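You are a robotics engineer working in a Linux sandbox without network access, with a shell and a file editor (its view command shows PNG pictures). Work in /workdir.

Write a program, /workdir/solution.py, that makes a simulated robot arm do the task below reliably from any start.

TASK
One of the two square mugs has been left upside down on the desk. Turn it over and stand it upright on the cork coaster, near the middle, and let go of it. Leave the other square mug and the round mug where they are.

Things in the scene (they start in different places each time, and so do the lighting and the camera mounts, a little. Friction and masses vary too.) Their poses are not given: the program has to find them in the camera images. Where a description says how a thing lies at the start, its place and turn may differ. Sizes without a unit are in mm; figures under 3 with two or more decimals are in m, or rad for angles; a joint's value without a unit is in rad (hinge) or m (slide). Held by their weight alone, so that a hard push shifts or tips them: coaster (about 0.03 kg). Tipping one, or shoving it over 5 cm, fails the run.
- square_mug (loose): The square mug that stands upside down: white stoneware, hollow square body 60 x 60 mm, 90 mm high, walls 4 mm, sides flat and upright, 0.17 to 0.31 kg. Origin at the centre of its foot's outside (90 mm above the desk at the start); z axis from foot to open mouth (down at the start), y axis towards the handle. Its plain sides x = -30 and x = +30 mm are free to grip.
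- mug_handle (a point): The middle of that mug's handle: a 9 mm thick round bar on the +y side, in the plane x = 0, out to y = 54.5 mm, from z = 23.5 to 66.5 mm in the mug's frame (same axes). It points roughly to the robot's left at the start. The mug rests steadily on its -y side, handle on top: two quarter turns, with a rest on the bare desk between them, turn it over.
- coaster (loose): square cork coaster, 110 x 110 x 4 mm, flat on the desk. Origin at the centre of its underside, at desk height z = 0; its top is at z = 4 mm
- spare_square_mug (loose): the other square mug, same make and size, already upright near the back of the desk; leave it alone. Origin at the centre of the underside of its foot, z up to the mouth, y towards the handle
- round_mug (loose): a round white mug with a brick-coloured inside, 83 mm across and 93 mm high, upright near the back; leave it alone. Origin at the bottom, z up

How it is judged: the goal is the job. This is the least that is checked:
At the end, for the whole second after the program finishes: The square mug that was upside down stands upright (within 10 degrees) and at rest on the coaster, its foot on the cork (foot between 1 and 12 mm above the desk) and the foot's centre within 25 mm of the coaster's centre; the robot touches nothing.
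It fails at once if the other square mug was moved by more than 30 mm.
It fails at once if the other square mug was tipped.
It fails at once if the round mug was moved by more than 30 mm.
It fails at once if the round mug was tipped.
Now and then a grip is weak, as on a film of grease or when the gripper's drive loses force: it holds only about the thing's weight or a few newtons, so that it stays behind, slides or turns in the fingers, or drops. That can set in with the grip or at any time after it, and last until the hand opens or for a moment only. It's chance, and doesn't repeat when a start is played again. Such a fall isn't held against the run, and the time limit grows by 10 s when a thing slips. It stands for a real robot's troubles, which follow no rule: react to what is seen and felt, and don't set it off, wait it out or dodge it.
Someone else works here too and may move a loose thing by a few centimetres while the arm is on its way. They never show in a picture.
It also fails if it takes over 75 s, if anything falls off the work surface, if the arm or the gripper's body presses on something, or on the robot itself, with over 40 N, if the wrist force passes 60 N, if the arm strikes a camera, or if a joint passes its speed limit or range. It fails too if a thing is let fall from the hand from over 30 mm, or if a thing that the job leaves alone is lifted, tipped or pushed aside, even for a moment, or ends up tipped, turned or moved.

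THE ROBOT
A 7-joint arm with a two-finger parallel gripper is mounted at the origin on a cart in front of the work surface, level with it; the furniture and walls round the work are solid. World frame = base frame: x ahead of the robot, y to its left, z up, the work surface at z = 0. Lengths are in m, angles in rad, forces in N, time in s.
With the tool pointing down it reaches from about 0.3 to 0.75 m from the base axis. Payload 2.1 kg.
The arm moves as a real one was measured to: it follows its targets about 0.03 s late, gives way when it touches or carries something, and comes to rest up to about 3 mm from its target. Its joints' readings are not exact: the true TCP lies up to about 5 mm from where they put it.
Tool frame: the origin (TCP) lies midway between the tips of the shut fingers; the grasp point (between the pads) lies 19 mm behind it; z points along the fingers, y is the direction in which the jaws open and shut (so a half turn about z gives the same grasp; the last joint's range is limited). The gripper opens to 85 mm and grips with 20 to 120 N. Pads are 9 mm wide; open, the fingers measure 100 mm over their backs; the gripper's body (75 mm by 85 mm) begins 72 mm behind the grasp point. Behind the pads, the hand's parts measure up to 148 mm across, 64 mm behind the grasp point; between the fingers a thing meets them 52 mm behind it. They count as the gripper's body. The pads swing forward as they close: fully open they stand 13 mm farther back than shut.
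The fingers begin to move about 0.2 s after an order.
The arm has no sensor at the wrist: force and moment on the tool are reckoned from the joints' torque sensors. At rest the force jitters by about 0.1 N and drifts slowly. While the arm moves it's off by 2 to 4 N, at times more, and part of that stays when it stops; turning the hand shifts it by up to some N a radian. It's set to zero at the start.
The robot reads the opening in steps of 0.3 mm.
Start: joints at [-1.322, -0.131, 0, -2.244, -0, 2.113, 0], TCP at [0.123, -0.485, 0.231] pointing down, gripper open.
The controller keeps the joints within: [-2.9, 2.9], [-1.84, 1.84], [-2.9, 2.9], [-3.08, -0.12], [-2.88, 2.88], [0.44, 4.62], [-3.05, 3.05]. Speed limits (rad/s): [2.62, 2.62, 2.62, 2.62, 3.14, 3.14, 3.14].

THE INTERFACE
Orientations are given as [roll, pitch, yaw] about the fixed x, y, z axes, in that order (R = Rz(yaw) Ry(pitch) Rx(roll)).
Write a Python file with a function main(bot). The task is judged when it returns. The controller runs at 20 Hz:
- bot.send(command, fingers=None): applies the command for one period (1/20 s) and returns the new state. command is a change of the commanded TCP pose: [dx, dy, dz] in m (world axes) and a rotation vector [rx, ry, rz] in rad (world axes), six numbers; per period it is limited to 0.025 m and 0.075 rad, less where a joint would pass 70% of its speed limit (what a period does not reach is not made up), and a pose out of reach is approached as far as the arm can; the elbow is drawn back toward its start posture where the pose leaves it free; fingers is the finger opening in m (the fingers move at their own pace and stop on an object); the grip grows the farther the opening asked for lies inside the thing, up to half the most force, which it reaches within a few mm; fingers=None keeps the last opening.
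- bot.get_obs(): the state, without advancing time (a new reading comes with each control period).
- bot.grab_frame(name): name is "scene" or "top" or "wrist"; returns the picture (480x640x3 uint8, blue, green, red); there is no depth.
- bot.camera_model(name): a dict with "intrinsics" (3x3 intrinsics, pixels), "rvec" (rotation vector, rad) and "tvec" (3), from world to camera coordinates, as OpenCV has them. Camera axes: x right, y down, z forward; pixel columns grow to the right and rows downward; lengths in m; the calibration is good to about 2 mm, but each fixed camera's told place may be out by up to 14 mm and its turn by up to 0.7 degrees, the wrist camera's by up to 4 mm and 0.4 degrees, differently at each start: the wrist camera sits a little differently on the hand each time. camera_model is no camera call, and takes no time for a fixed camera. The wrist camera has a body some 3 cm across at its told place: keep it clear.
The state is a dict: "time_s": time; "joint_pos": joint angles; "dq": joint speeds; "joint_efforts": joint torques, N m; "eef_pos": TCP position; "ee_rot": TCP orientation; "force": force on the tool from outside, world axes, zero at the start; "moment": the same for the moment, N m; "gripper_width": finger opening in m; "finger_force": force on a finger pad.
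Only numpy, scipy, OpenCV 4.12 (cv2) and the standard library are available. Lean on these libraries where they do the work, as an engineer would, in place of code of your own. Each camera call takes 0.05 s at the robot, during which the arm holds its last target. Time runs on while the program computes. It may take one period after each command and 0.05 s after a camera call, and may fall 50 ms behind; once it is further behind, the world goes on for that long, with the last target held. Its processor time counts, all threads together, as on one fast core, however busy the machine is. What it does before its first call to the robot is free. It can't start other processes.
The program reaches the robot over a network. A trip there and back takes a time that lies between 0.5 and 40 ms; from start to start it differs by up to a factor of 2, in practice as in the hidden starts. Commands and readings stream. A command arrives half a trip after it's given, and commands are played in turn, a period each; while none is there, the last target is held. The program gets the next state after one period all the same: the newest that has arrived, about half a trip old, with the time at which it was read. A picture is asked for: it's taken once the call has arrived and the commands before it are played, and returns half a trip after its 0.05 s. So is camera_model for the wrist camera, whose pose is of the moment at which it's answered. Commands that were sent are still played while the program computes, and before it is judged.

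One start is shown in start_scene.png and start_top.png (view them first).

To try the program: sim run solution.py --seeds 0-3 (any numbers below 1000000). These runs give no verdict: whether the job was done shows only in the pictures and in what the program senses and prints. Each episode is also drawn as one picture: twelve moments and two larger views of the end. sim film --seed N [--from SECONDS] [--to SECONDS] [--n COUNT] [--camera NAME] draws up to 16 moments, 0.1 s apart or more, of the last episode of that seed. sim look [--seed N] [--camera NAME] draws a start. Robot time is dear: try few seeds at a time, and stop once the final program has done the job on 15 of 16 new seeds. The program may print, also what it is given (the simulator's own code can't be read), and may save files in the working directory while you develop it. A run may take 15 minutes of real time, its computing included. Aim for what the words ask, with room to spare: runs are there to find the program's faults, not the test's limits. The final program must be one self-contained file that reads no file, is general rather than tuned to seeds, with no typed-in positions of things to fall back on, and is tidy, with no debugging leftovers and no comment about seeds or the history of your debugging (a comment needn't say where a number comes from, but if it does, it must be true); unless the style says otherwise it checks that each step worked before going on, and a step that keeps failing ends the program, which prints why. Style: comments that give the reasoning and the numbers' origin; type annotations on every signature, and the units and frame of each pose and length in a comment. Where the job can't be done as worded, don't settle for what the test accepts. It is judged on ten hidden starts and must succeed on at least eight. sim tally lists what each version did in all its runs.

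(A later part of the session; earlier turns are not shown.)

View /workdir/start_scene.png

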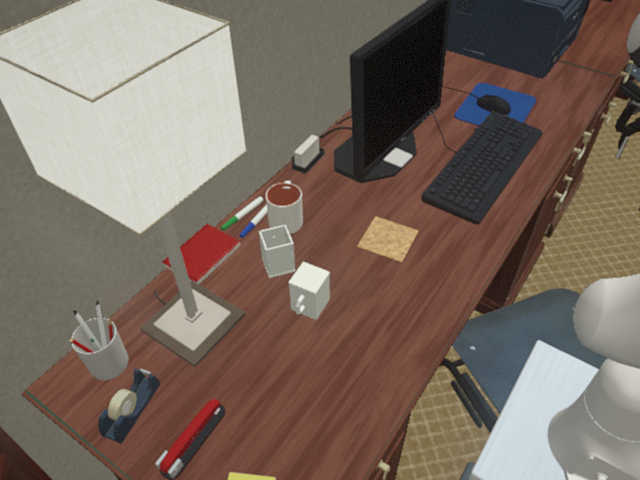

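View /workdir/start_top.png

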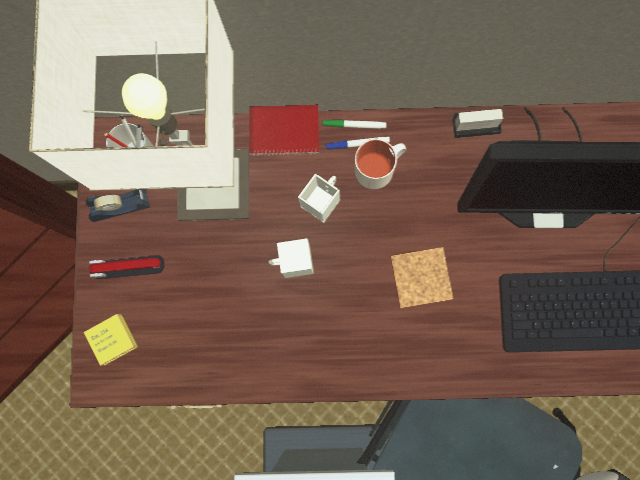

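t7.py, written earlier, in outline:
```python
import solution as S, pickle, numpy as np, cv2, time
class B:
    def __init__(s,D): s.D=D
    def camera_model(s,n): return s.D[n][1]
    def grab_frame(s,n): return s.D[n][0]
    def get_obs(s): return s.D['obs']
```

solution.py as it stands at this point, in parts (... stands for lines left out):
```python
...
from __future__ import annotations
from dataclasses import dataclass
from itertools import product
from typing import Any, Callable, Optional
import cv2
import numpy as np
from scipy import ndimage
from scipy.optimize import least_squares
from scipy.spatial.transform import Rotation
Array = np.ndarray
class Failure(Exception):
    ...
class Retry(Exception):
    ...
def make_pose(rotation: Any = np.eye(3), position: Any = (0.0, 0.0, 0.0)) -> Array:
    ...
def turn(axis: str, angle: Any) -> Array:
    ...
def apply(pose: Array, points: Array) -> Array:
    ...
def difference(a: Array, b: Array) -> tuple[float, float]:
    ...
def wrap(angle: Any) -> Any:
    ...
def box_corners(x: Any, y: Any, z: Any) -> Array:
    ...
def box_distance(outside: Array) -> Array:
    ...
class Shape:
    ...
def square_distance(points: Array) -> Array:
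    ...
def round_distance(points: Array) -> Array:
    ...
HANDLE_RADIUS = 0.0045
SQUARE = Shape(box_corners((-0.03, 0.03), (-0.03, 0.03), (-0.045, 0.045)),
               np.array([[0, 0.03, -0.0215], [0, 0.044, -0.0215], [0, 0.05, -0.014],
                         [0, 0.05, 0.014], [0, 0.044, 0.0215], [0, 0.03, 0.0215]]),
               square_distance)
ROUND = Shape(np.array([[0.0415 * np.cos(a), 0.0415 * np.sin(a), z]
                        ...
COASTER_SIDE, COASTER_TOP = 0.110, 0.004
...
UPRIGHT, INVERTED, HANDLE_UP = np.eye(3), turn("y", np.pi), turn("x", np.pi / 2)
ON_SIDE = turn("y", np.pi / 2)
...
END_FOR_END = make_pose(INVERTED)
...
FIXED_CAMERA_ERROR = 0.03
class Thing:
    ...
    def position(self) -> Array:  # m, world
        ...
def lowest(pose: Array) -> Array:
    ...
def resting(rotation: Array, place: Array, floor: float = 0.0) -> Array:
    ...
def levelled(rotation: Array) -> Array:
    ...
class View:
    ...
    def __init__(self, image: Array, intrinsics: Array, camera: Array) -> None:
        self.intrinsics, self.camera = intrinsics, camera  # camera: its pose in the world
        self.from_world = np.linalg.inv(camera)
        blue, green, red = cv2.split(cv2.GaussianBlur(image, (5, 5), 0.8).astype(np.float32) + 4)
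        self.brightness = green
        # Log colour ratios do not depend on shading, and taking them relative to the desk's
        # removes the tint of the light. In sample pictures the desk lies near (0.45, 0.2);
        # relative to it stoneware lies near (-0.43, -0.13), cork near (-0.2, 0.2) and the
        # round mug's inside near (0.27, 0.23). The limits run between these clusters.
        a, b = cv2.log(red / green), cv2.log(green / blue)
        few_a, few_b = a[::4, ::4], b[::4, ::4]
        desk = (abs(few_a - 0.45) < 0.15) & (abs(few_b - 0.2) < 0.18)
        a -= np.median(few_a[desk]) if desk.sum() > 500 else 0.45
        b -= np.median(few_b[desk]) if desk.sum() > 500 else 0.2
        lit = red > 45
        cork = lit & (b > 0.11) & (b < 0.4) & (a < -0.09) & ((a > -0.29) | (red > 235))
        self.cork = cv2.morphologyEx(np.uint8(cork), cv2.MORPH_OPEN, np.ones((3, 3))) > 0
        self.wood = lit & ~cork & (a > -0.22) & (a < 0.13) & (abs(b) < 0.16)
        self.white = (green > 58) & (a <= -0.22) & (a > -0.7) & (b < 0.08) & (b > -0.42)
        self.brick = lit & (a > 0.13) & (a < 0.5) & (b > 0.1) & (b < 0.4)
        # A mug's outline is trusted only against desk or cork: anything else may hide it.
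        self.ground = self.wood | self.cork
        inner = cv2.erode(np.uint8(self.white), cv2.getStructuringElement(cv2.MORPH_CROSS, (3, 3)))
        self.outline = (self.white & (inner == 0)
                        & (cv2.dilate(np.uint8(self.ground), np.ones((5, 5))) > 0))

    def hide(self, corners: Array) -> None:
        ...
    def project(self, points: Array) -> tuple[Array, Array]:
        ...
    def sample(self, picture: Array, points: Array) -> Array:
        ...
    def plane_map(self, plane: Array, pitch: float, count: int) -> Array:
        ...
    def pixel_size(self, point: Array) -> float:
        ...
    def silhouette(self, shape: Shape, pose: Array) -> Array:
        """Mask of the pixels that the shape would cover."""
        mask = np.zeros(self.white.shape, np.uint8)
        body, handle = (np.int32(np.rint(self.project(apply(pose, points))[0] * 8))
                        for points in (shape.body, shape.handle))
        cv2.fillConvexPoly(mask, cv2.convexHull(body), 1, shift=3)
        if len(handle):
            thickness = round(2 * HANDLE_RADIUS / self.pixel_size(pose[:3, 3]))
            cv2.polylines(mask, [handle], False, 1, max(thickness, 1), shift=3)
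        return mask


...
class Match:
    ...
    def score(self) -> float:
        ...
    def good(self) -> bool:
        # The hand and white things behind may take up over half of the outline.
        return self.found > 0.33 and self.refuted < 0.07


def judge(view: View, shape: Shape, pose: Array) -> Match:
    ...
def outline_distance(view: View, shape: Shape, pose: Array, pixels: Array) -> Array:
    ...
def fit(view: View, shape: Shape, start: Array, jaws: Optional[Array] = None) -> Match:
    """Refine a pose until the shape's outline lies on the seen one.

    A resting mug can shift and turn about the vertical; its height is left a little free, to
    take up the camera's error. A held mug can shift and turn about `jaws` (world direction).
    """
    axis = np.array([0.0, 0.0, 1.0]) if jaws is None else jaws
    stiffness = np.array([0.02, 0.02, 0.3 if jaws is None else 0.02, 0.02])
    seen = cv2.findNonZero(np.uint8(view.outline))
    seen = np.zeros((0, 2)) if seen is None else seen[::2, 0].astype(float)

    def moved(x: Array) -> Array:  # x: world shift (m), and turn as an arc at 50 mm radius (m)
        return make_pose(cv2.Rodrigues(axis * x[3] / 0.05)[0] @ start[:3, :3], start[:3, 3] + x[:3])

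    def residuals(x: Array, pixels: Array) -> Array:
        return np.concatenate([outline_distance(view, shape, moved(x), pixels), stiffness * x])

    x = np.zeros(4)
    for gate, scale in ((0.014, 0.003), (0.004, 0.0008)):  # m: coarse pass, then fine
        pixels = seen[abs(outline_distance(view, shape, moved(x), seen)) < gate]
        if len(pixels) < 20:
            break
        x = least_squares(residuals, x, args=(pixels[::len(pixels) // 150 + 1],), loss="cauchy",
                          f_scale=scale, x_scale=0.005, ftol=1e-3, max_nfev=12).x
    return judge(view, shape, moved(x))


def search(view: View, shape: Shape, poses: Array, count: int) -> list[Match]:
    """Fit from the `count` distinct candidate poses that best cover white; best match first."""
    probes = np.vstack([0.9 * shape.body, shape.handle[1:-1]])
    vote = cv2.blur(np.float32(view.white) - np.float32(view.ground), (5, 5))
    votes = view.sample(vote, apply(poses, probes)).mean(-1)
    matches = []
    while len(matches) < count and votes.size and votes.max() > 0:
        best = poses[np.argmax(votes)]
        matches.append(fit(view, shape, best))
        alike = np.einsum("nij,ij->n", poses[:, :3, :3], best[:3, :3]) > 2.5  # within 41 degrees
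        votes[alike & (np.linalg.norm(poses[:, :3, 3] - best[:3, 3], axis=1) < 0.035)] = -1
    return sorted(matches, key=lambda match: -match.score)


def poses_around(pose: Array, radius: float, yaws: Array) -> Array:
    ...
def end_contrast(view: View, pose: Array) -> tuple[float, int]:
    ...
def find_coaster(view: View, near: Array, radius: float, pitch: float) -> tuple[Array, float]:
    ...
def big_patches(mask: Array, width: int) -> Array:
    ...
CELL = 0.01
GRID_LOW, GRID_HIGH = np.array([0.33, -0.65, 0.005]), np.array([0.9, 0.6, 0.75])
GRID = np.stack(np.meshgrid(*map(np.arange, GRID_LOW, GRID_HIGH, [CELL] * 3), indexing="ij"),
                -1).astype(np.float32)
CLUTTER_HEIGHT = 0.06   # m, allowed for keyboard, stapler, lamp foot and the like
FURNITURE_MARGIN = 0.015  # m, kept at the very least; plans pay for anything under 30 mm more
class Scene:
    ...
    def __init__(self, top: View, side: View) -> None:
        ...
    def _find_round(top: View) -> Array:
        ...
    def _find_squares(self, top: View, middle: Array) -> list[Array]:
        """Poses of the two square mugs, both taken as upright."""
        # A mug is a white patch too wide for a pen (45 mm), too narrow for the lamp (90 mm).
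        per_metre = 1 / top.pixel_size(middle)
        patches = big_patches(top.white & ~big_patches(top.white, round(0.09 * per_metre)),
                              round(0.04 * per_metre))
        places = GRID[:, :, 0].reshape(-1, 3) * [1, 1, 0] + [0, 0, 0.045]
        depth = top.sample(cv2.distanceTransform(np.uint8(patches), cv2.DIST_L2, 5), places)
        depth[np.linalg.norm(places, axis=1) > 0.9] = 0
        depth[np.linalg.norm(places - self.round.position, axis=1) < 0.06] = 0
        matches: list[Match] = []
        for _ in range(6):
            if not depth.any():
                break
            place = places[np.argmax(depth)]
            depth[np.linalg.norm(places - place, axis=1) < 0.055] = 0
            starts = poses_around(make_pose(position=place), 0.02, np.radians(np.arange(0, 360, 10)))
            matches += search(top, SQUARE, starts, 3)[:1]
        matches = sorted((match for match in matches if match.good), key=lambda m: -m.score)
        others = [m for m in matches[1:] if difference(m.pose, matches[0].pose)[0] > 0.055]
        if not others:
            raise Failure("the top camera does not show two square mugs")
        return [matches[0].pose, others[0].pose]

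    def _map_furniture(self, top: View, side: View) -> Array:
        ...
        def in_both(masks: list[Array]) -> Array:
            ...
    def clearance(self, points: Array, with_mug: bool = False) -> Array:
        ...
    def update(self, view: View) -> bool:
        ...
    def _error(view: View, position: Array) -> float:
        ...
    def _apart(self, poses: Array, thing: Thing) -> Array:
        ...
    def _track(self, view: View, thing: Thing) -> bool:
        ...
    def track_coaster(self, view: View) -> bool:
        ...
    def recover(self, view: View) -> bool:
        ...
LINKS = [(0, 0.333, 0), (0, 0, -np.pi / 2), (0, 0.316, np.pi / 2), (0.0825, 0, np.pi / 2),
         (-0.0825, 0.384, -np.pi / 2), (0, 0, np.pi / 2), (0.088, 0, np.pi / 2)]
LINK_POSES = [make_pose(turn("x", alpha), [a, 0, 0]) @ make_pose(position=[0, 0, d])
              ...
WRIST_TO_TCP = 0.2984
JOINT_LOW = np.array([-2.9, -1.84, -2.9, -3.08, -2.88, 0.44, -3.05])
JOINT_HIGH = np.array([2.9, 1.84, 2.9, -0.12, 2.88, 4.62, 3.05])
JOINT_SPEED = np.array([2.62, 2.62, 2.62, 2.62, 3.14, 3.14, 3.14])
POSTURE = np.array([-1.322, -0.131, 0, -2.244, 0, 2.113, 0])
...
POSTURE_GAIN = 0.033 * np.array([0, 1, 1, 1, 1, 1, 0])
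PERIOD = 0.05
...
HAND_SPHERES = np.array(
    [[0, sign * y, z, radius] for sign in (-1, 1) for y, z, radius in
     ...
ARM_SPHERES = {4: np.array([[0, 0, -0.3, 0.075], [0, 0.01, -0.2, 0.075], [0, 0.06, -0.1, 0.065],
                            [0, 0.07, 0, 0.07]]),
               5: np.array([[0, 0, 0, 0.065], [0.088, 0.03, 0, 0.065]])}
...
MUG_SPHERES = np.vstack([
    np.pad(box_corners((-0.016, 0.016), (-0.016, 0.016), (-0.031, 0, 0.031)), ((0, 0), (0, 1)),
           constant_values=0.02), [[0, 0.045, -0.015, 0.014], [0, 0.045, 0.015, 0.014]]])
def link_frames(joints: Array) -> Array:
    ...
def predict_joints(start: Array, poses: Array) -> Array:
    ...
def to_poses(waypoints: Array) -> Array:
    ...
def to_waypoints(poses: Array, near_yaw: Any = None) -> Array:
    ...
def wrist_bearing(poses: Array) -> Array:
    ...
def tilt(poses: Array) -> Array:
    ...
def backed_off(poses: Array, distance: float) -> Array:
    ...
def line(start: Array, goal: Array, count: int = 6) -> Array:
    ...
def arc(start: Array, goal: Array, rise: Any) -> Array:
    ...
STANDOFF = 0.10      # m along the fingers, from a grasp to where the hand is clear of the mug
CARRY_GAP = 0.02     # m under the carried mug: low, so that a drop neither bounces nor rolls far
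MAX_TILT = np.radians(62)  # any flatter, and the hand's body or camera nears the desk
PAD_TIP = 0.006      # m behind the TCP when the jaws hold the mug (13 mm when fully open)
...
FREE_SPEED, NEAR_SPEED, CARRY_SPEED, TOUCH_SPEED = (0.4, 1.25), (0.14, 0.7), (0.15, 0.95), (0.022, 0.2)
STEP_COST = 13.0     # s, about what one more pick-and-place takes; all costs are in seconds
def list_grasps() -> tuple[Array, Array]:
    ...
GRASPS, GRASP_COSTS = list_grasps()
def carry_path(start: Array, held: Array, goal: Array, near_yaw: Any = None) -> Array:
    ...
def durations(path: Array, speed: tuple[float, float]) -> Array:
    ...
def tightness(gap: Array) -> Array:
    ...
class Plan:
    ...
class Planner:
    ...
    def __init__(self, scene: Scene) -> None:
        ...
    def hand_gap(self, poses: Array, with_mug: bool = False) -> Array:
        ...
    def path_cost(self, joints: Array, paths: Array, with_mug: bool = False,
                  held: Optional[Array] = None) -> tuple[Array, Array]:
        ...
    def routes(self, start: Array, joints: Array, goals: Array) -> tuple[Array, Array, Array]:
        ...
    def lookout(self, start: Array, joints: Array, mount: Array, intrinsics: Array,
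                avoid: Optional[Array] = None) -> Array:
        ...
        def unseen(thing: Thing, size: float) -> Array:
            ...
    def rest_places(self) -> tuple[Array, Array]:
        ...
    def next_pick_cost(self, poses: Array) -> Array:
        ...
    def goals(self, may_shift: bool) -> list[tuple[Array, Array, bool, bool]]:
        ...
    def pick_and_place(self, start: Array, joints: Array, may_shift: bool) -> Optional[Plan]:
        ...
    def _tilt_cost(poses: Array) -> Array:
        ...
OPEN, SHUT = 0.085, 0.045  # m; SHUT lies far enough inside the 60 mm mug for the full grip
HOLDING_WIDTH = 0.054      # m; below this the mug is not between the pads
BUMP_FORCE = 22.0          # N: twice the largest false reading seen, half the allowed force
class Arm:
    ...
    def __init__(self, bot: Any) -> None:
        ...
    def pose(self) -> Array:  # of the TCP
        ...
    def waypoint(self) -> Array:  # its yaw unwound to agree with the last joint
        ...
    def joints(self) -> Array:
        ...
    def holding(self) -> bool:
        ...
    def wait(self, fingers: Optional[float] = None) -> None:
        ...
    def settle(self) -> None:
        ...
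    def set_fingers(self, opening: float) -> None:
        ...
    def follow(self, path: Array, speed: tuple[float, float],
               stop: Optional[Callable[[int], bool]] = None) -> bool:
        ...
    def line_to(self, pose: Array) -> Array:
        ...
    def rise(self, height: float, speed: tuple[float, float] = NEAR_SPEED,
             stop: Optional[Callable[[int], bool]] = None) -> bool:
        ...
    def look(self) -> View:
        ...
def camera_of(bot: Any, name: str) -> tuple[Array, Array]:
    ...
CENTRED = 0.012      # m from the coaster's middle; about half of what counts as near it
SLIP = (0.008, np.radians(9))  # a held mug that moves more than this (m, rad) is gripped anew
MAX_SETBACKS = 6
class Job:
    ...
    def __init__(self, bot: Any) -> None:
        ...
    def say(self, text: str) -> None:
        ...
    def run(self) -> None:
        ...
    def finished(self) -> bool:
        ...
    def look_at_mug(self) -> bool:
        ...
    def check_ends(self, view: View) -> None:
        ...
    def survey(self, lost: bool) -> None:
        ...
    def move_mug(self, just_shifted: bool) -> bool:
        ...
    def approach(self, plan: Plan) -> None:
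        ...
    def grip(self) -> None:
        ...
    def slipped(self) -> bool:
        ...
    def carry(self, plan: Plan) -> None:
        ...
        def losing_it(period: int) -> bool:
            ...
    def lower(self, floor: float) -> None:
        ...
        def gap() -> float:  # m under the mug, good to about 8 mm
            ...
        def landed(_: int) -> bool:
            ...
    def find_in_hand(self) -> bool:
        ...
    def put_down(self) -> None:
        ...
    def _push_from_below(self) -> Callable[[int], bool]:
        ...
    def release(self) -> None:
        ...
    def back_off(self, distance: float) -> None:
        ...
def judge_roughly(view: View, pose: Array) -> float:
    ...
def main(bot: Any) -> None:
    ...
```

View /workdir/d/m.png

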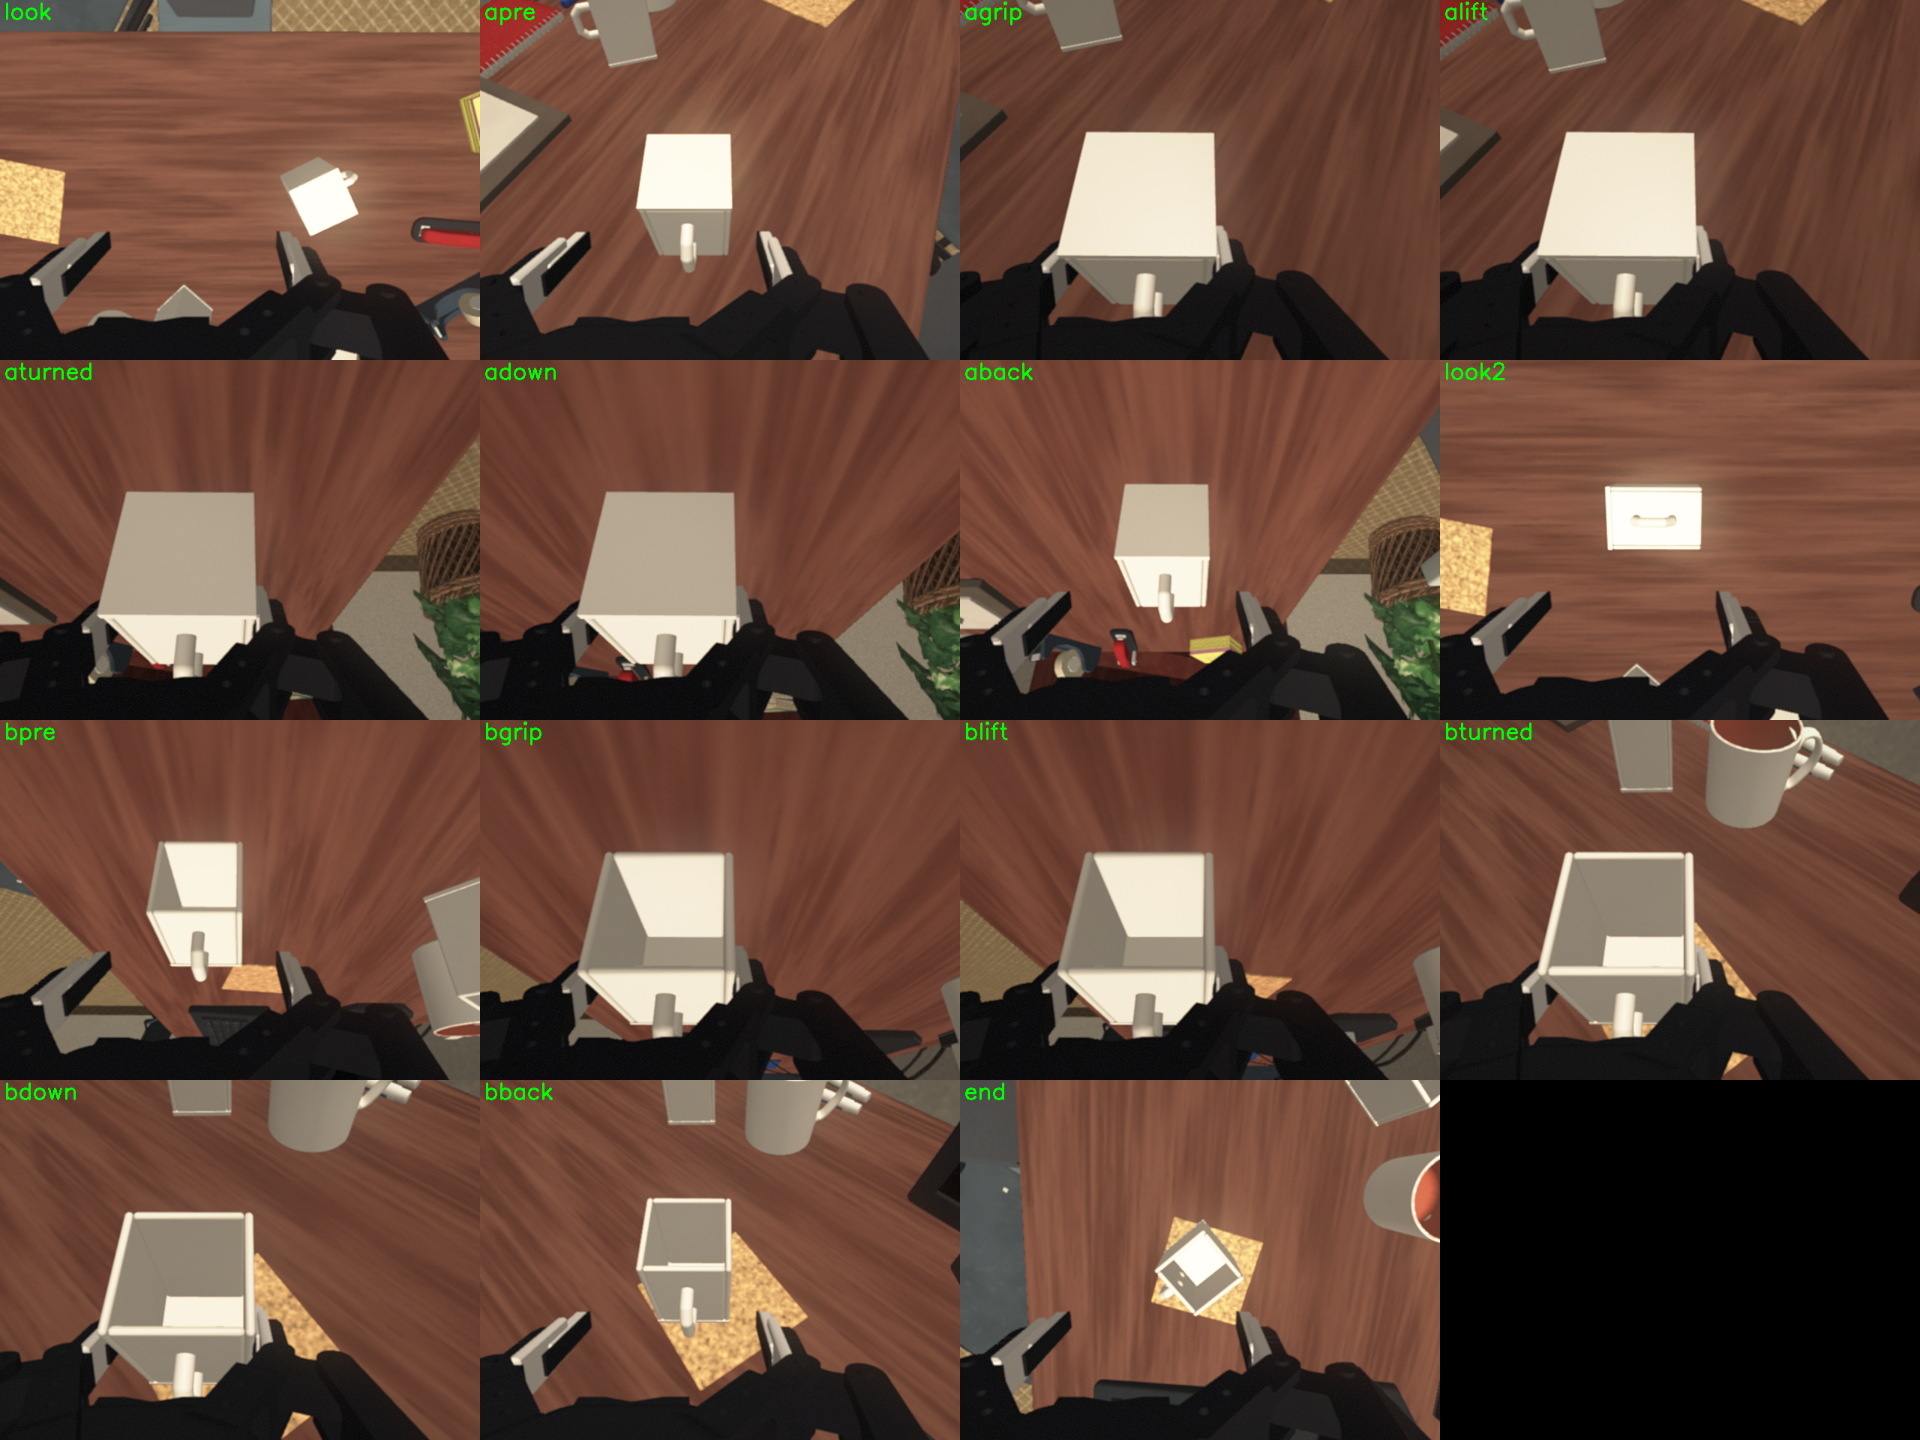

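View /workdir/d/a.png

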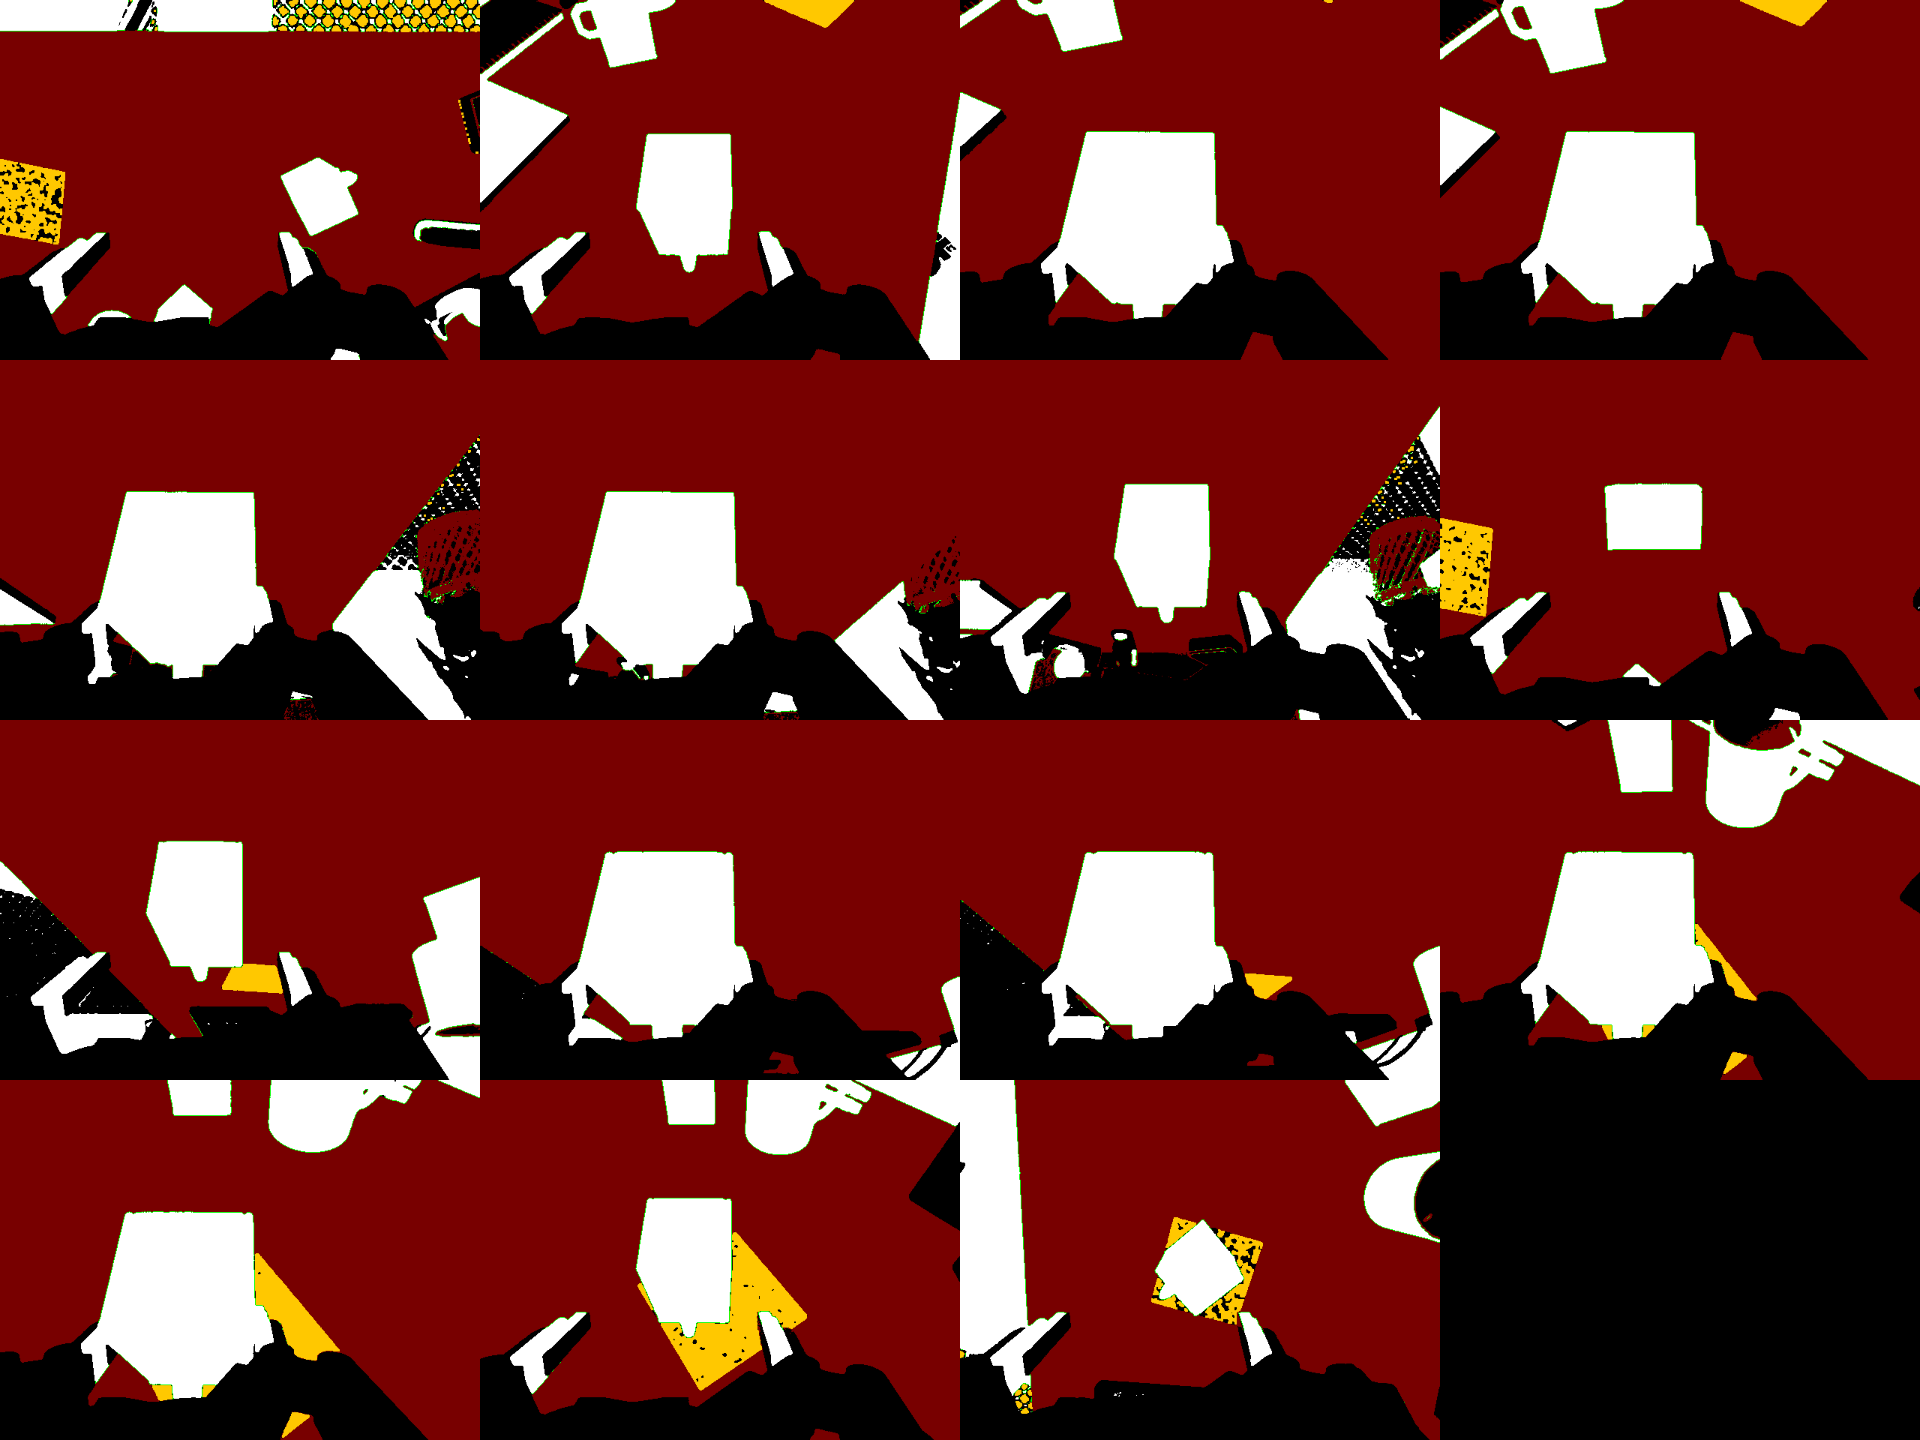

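```bash
cd /workdir; python3 - <<'E'
s=open('solution.py').read()
def rep(a,b):
    global s
    assert s.count(a)==1,(s.count(a),a)
    s=s.replace(a,b)
rep('''    axis = np.array([0.0, 0.0, 1.0]) if jaws is None else jaws
    stiffness = np.array([0.02, 0.02, 0.3 if jaws is None else 0.02, 0.02])
''','''    axis, stiffness = jaws, np.full(4, 0.03)  # weak springs hold what the picture leaves open
    if jaws is None:
        axis, start = np.array([0.0, 0.0, 1.0]), start.copy()
        start[2, 3] -= apply(start, shape.body)[:, 2].min()
        stiffness[2] = 10 * view.project(start[:3, 3])[1] ** 2  # from afar, size says little of height
''')
rep('''    def residuals(x: Array, pixels: Array) -> Array:
        return np.concatenate([outline_distance(view, shape, moved(x), pixels), stiffness * x])
''','''    def residuals(x: Array, pixels: Array, scale: float) -> Array:
        miss = outline_distance(view, shape, moved(x), pixels) / scale
        # Cauchy loss against stray edges, on the pixels only so that the springs stay linear.
        return np.concatenate([scale * np.sign(miss) * np.sqrt(np.log1p(miss ** 2)), stiffness * x])
''')
rep('''args=(pixels[::len(pixels) // 150 + 1],), loss="cauchy",
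                          f_scale=scale, x_scale=0.005,''','''args=(pixels[::len(pixels) // 150 + 1], scale),
                          x_scale=0.005,''')
rep("np.float32(view.white) - np.float32(view.ground)","np.float32(view.white | view.brick) - np.float32(view.ground)")
open('solution.py','w').write(s)
E
rm d/m.png d/a.png; OMP_NUM_THREADS=1 python3 t7.py; python3 -c "
from t7 import *
for i in range(10):
    b,V=load(i);im=b.grab_frame('top').astype(float)+4
    m=(im[...,2]>150)&(im[...,2]/im[...,1]>1.8)&(im[...,2]/im[...,1]<2.6)&(im[...,1]/im[...,0]>1.2);m[250:]=0
    p=np.median(im[m],0);w=np.median(im[V[0].wood],0);f=lambda p:np.log([p[2]/p[1],p[1]/p[0]]);print(i,f(p)-f(w),V[0].brick[:250,300:].sum())
"
```

```text
0 0.66 [0.544 0.001 0.045] [0.709 0.039 0.045] [ 0.772 -0.208  0.046] [ 0.554 -0.16   0.004] [[0.01, 0.01], [0.53, 0.32]] [1.0, 1.0, 0.96] [0.58  0.07  0.355] [0.9   0.34  0.695]
1 0.46 [0.479 0.189 0.045] [0.749 0.311 0.045] [ 0.717 -0.105  0.046] [ 0.502 -0.213  0.004] [[0.01, 0.01], [0.19, 0.56]] [0.87, 0.39, 0.71] [0.57  0.08  0.355] [0.9   0.36  0.685]
2 0.35 [ 0.597 -0.07   0.045] [0.704 0.007 0.045] [ 0.715 -0.134  0.046] [ 0.423 -0.172  0.004] [[0.0, 0.05], [0.53, 0.4]] [1.0, 1.0, 0.96] [0.58  0.07  0.355] [0.9   0.35  0.695]
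3 0.42 [ 0.497 -0.125  0.045] [ 0.715 -0.012  0.045] [ 0.709 -0.152  0.046] [ 0.433 -0.243  0.004] [[0.0, 0.03], [0.52, 0.29]] [1.0, 1.0, 0.94] [0.57  0.08  0.355] [0.9   0.35  0.715]
4 0.45 [ 0.519 -0.064  0.045] [0.691 0.006 0.045] [ 0.709 -0.173  0.046] [ 0.464 -0.211  0.004] [[0.0, 0.03], [0.54, 0.39]] [0.98, 0.84, 0.97] [0.57  0.08  0.355] [0.9   0.35  0.695]
5 0.43 [0.471 0.076 0.045] [0.593 0.174 0.045] [ 0.734 -0.124  0.046] [ 0.434 -0.217  0.004] [[0.0, 0.0], [0.4, 0.23]] [1.0, 1.0, 0.64] [0.58  0.07  0.355] [0.9   0.35  0.675]
0 [0.277 0.221] 749
1 [0.275 0.175] 744
2 [0.272 0.19 ] 950
3 [0.253 0.163] 673
4 [0.264 0.205] 991
5 [0.257 0.204] 744
6 [0.264 0.136] 689
7 [0.279 0.197] 780
8 [0.266 0.192] 988
9 [0.263 0.196] 869
Traceback (most recent call last):
  File "/workdir/t7.py", line 14, in <module>
    b,V=load(i);t=time.process_time();sc=S.Scene(*V);t=time.process_time()-t
                                         ~~~~~~~^^^^
  File "/workdir/solution.py", line 393, in __init__
    mugs = self._find_squares(top, middle)
  File "/workdir/solution.py", line 432, in _find_squares
    raise Failure("the top camera does not show two square mugs")
solution.Failure: the top camera does not show two square mugs
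```

```bash
cd /workdir; python3 -c "
from t7 import *
o=[]
for i in (1,6,5,4):
    b,V=load(i);v=V[0];m=np.zeros((480,640,3),np.uint8);m[v.wood]=(0,0,120);m[v.cork]=(0,200,255);m[v.white]=255;m[v.brick]=(255,0,255);m[v.outline]=(0,255,0)
    o.append(np.vstack([cv2.resize(x[110:270,200:400],None,fx=2.4,fy=2.4,interpolation=0) for x in(b.grab_frame('top'),m)]))
cv2.imwrite('d/m.png',np.hstack(o))
f=S.fit
def g(*a,**k):
    r=f(*a,**k);print(a[2][:3,3],r.pose[:3,3],np.arctan2(r.pose[1,0],r.pose[0,0]).round(2),round(r.found,2),round(r.refuted,2));return r
S.fit=g
S.Scene(*load(1)[1])
"
```

View /workdir/d/m.png

```text
[ 0.72  -0.11   0.046] [ 0.717 -0.105  0.046] -0.15 0.88 0.09
[0.75  0.38  0.045] [0.749 0.371 0.045] -0.01 0.25 0.0
[0.76  0.35  0.045] [0.754 0.347 0.045] 0.92 0.18 0.07
[0.76  0.37  0.045] [0.759 0.369 0.045] 2.04 0.19 0.02
[0.48  0.19  0.045] [0.479 0.189 0.045] 0.46 0.96 0.04
[0.46  0.19  0.045] [0.472 0.191 0.045] -0.64 0.41 0.39
[0.48  0.21  0.045] [0.479 0.195 0.045] 3.01 0.43 0.32
[0.67  0.01  0.045] [0.676 0.008 0.045] -0.79 0.92 0.08
[0.66  0.02  0.045] [0.672 0.014 0.045] -1.91 0.43 0.37
[0.7   0.01  0.045] [0.678 0.011 0.045] 1.98 0.44 0.35
[0.74  0.29  0.045] [0.749 0.311 0.045] 3.12 0.39 0.0
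[0.74  0.29  0.045] [0.745 0.298 0.045] -1.97 0.23 0.07
[0.74  0.29  0.045] [0.749 0.312 0.045] -0.03 0.39 0.0
[0.8   0.2   0.045] [0.796 0.2   0.045] 0.86 0.17 0.15
[0.8   0.2   0.045] [0.796 0.2   0.045] 2.43 0.17 0.15
[0.8   0.2   0.045] [0.8   0.199 0.045] -2.32 0.23 0.2
[0.75  0.42  0.045] [0.749 0.42  0.045] -0.01 0.28 0.0
[0.77  0.45  0.045] [0.77  0.45  0.045] 0.0 0.0 0.0
[0.79  0.42  0.045] [0.79  0.42  0.045] 0.0 0.08 0.0
[0.499 0.169 0.045] [0.495 0.176 0.045] 0.48 0.99 0.01
[0.729 0.261 0.045] [0.731 0.259 0.045] 3.14 0.24 0.23
```

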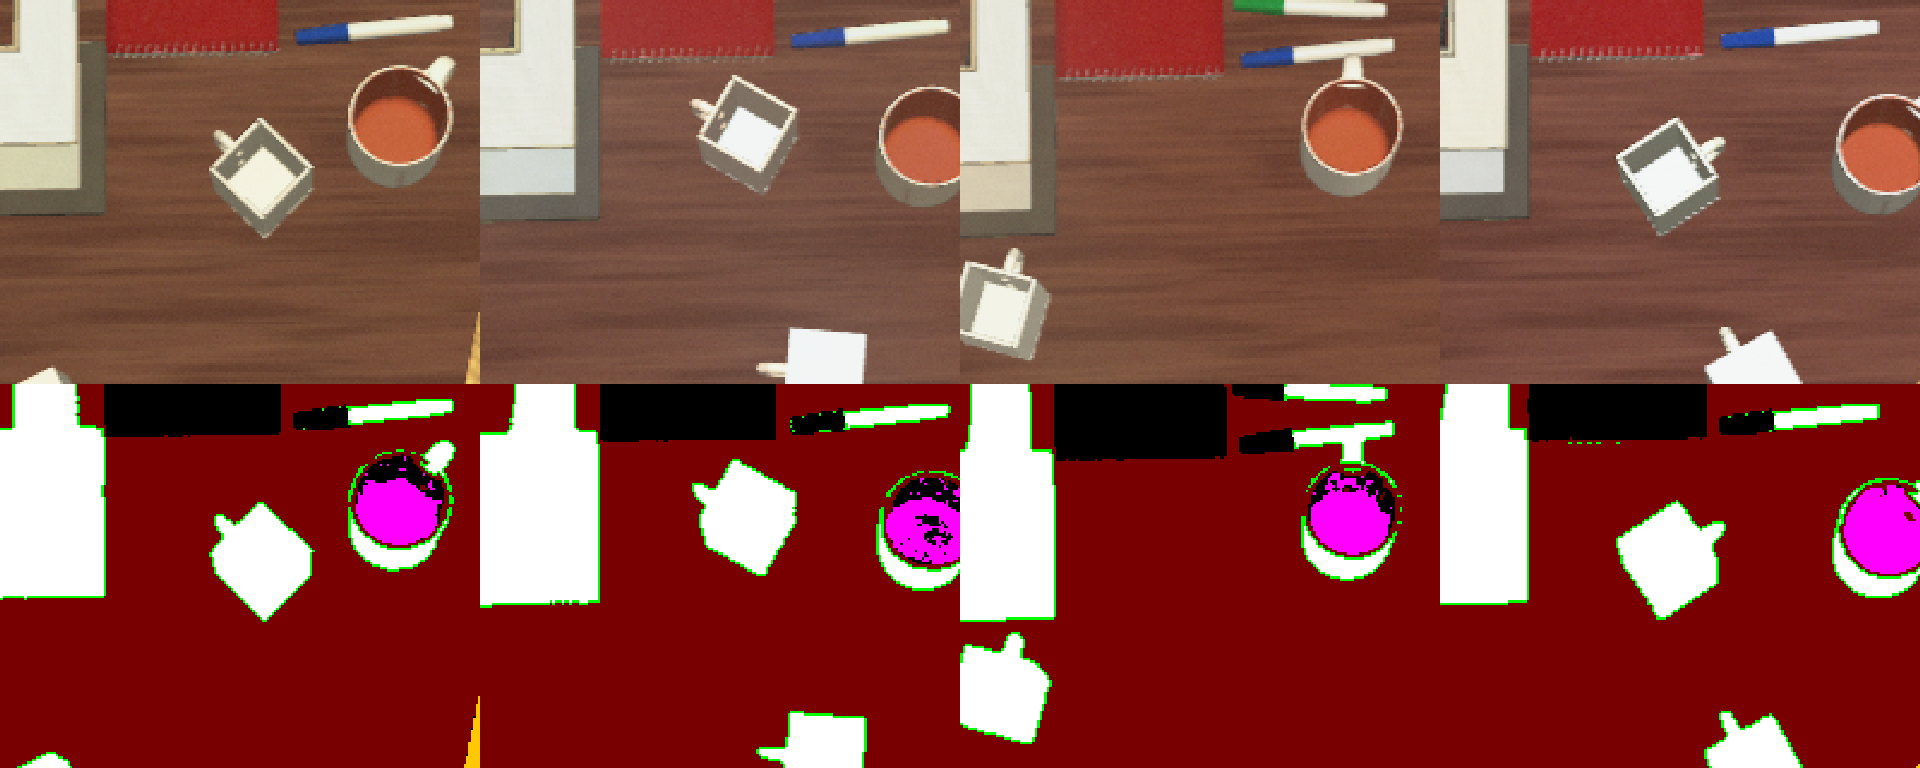

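```bash
cd /workdir; cat > rep.py <<'E'
s=open('/workdir/solution.py').read()
def rep(a,b):
    global s
    assert s.count(a)==1,(s.count(a),a)
    s=s.replace(a,b)
def save(): open('/workdir/solution.py','w').write(s)
E
python3 - <<'E'
from rep import *
rep("thickness = round(2 * HANDLE_RADIUS / self.pixel_size(pose[:3, 3]))","thickness = int(2 * HANDLE_RADIUS / self.pixel_size(pose[:3, 3])) - 1  # OpenCV adds one")
rep("self.found > 0.33 and self.refuted < 0.07","self.found > 0.33 and self.refuted < 0.15 * self.found")
rep("if match.good), key","if match.score > 0.5), key")
rep("(b > 0.1) & (b < 0.4)\n","(b > 0.07) & (b < 0.4)\n")
rep("near (0.27, 0.23)","near (0.27, 0.19)")
save()
E
OMP_NUM_THREADS=1 python3 t7.py
cat > t8.py <<'E'
from t7 import *
L,SH=pickle.load(open('d/exp.pkl','rb'))
class WB:
    def __init__(s,x): s.x=x
    def get_obs(s): return s.x[3]
    def camera_model(s,n): return s.x[2]
    def grab_frame(s,n): return s.x[1]
sc=S.Scene(*load(1)[1]);o=[];held=None
for x in SH:
    a=S.Arm(WB(x));t=time.process_time();v=a.look();t1=time.process_time()-t;tag=x[0]
    if tag[1:] in('lift','turned','down'):
        m=S.fit(v,S.SQUARE,a.pose@held,a.pose[:3,1]);d=S.difference(np.linalg.inv(a.pose)@m.pose,held);P=m.pose
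        sc.mug.pose=S.resting(S.levelled(P[:3,:3]),P[:3,3])
        if tag=='bturned':
            for dx in([0,0],[.03,0],[-.03,0],[0,.03],[0,-.03]):
                p,l=S.find_coaster(v,sc.coaster.position+[*dx,0],.07,.002);print('   ',dx,p[:3,3],l)
    else:
        d=sc.update(v);P=sc.mug.pose;m=S.judge(v,S.SQUARE,P);held=np.linalg.inv(a.pose)@P
    print(tag,'%.3f %.3f'%(t1,time.process_time()-t),np.round(d,4),P[:3,3],'%.2f %.2f'%(m.found,m.refuted),np.round(S.end_contrast(v,P),2),*[(k.position[:2],round(k.error,4)) for k in(sc.spare,sc.round,sc.coaster)])
    im=x[1].copy();im[~v.white&S.View(x[1],a.intrinsics,v.camera).white]=(200,0,0)
    for sh,p,col in((S.SQUARE,P,(0,255,0)),(S.SQUARE,sc.spare.pose,(255,0,0)),(S.ROUND,sc.round.pose,(255,0,255))):
        cv2.drawContours(im,cv2.findContours(v.silhouette(sh,p),0,1)[0],-1,col,1)
    cv2.polylines(im,[np.int32(v.project(S.apply(sc.coaster.pose,.055*np.array([[1,1,0],[1,-1,0],[-1,-1,0],[-1,1,0]])))[0])],True,(255,255,0))
    if tag in('look','apre','alift','aback','look2','bpre','bturned','bback','end'):o.append(im)
cv2.imwrite('d/b.png',np.vstack([np.hstack(o[i:i+3]) for i in(0,3,6)]))
E
OMP_NUM_THREADS=1 python3 t8.py
```

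View /workdir/d/b.png

View /workdir/d/a.png

```text
0 0.43 [0.544 0.001 0.045] [0.709 0.039 0.045] [ 0.772 -0.208  0.046] [ 0.554 -0.16   0.004] [[0.01, 0.01], [0.53, 0.32]] [1.0, 1.0, 0.96] [0.58  0.07  0.355] [0.9   0.34  0.695]
1 0.41 [0.479 0.189 0.045] [0.676 0.008 0.045] [ 0.717 -0.105  0.046] [ 0.502 -0.213  0.004] [[0.01, 0.01], [0.53, 0.23]] [1.0, 0.92, 0.71] [0.57  0.08  0.355] [0.9   0.36  0.685]
2 0.34 [ 0.597 -0.07   0.045] [0.704 0.007 0.045] [ 0.715 -0.134  0.046] [ 0.423 -0.172  0.004] [[0.0, 0.05], [0.53, 0.4]] [1.0, 1.0, 0.96] [0.58  0.07  0.355] [0.9   0.35  0.695]
3 0.4 [ 0.497 -0.125  0.045] [ 0.715 -0.012  0.045] [ 0.709 -0.152  0.046] [ 0.433 -0.243  0.004] [[0.0, 0.03], [0.52, 0.29]] [1.0, 1.0, 0.94] [0.57  0.08  0.355] [0.9   0.35  0.715]
4 0.4 [ 0.519 -0.064  0.045] [0.691 0.006 0.045] [ 0.709 -0.173  0.046] [ 0.464 -0.211  0.004] [[0.0, 0.03], [0.54, 0.39]] [1.0, 1.0, 0.97] [0.57  0.08  0.355] [0.9   0.35  0.695]
5 0.43 [0.471 0.076 0.045] [0.593 0.174 0.045] [ 0.734 -0.124  0.046] [ 0.434 -0.217  0.004] [[0.0, 0.0], [0.4, 0.23]] [1.0, 1.0, 0.64] [0.58  0.07  0.355] [0.9   0.35  0.675]
Traceback (most recent call last):
  File "/workdir/t7.py", line 14, in <module>
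    b,V=load(i);t=time.process_time();sc=S.Scene(*V);t=time.process_time()-t
                                         ~~~~~~~^^^^
  File "/workdir/solution.py", line 393, in __init__
    mugs = self._find_squares(top, middle)
  File "/workdir/solution.py", line 432, in _find_squares
    raise Failure("the top camera does not show two square mugs")
solution.Failure: the top camera does not show two square mugs
Traceback (most recent call last):
  File "/workdir/t8.py", line 19, in <module>
    print(tag,'%.3f %.3f'%(t1,time.process_time()-t),np.round(d,4),P[:3,3],'%.2f %.2f'%(m.found,m.refuted),np.round(S.end_contrast(v,P),2),*[(k.position[:2],round(k.error,4)) for k in(sc.spare,sc.round,sc.coaster)])
                                                     ~~~~~~~~^^^^^
numpy._core._exceptions._UFuncOutputCastingError: Cannot cast ufunc 'multiply' output from dtype('float64') to dtype('bool') with casting rule 'same_kind'
```

```text
The path /workdir/d/b.png does not exist. Please provide a valid path.
```

```text
The path /workdir/d/a.png does not exist. Please provide a valid path.
```

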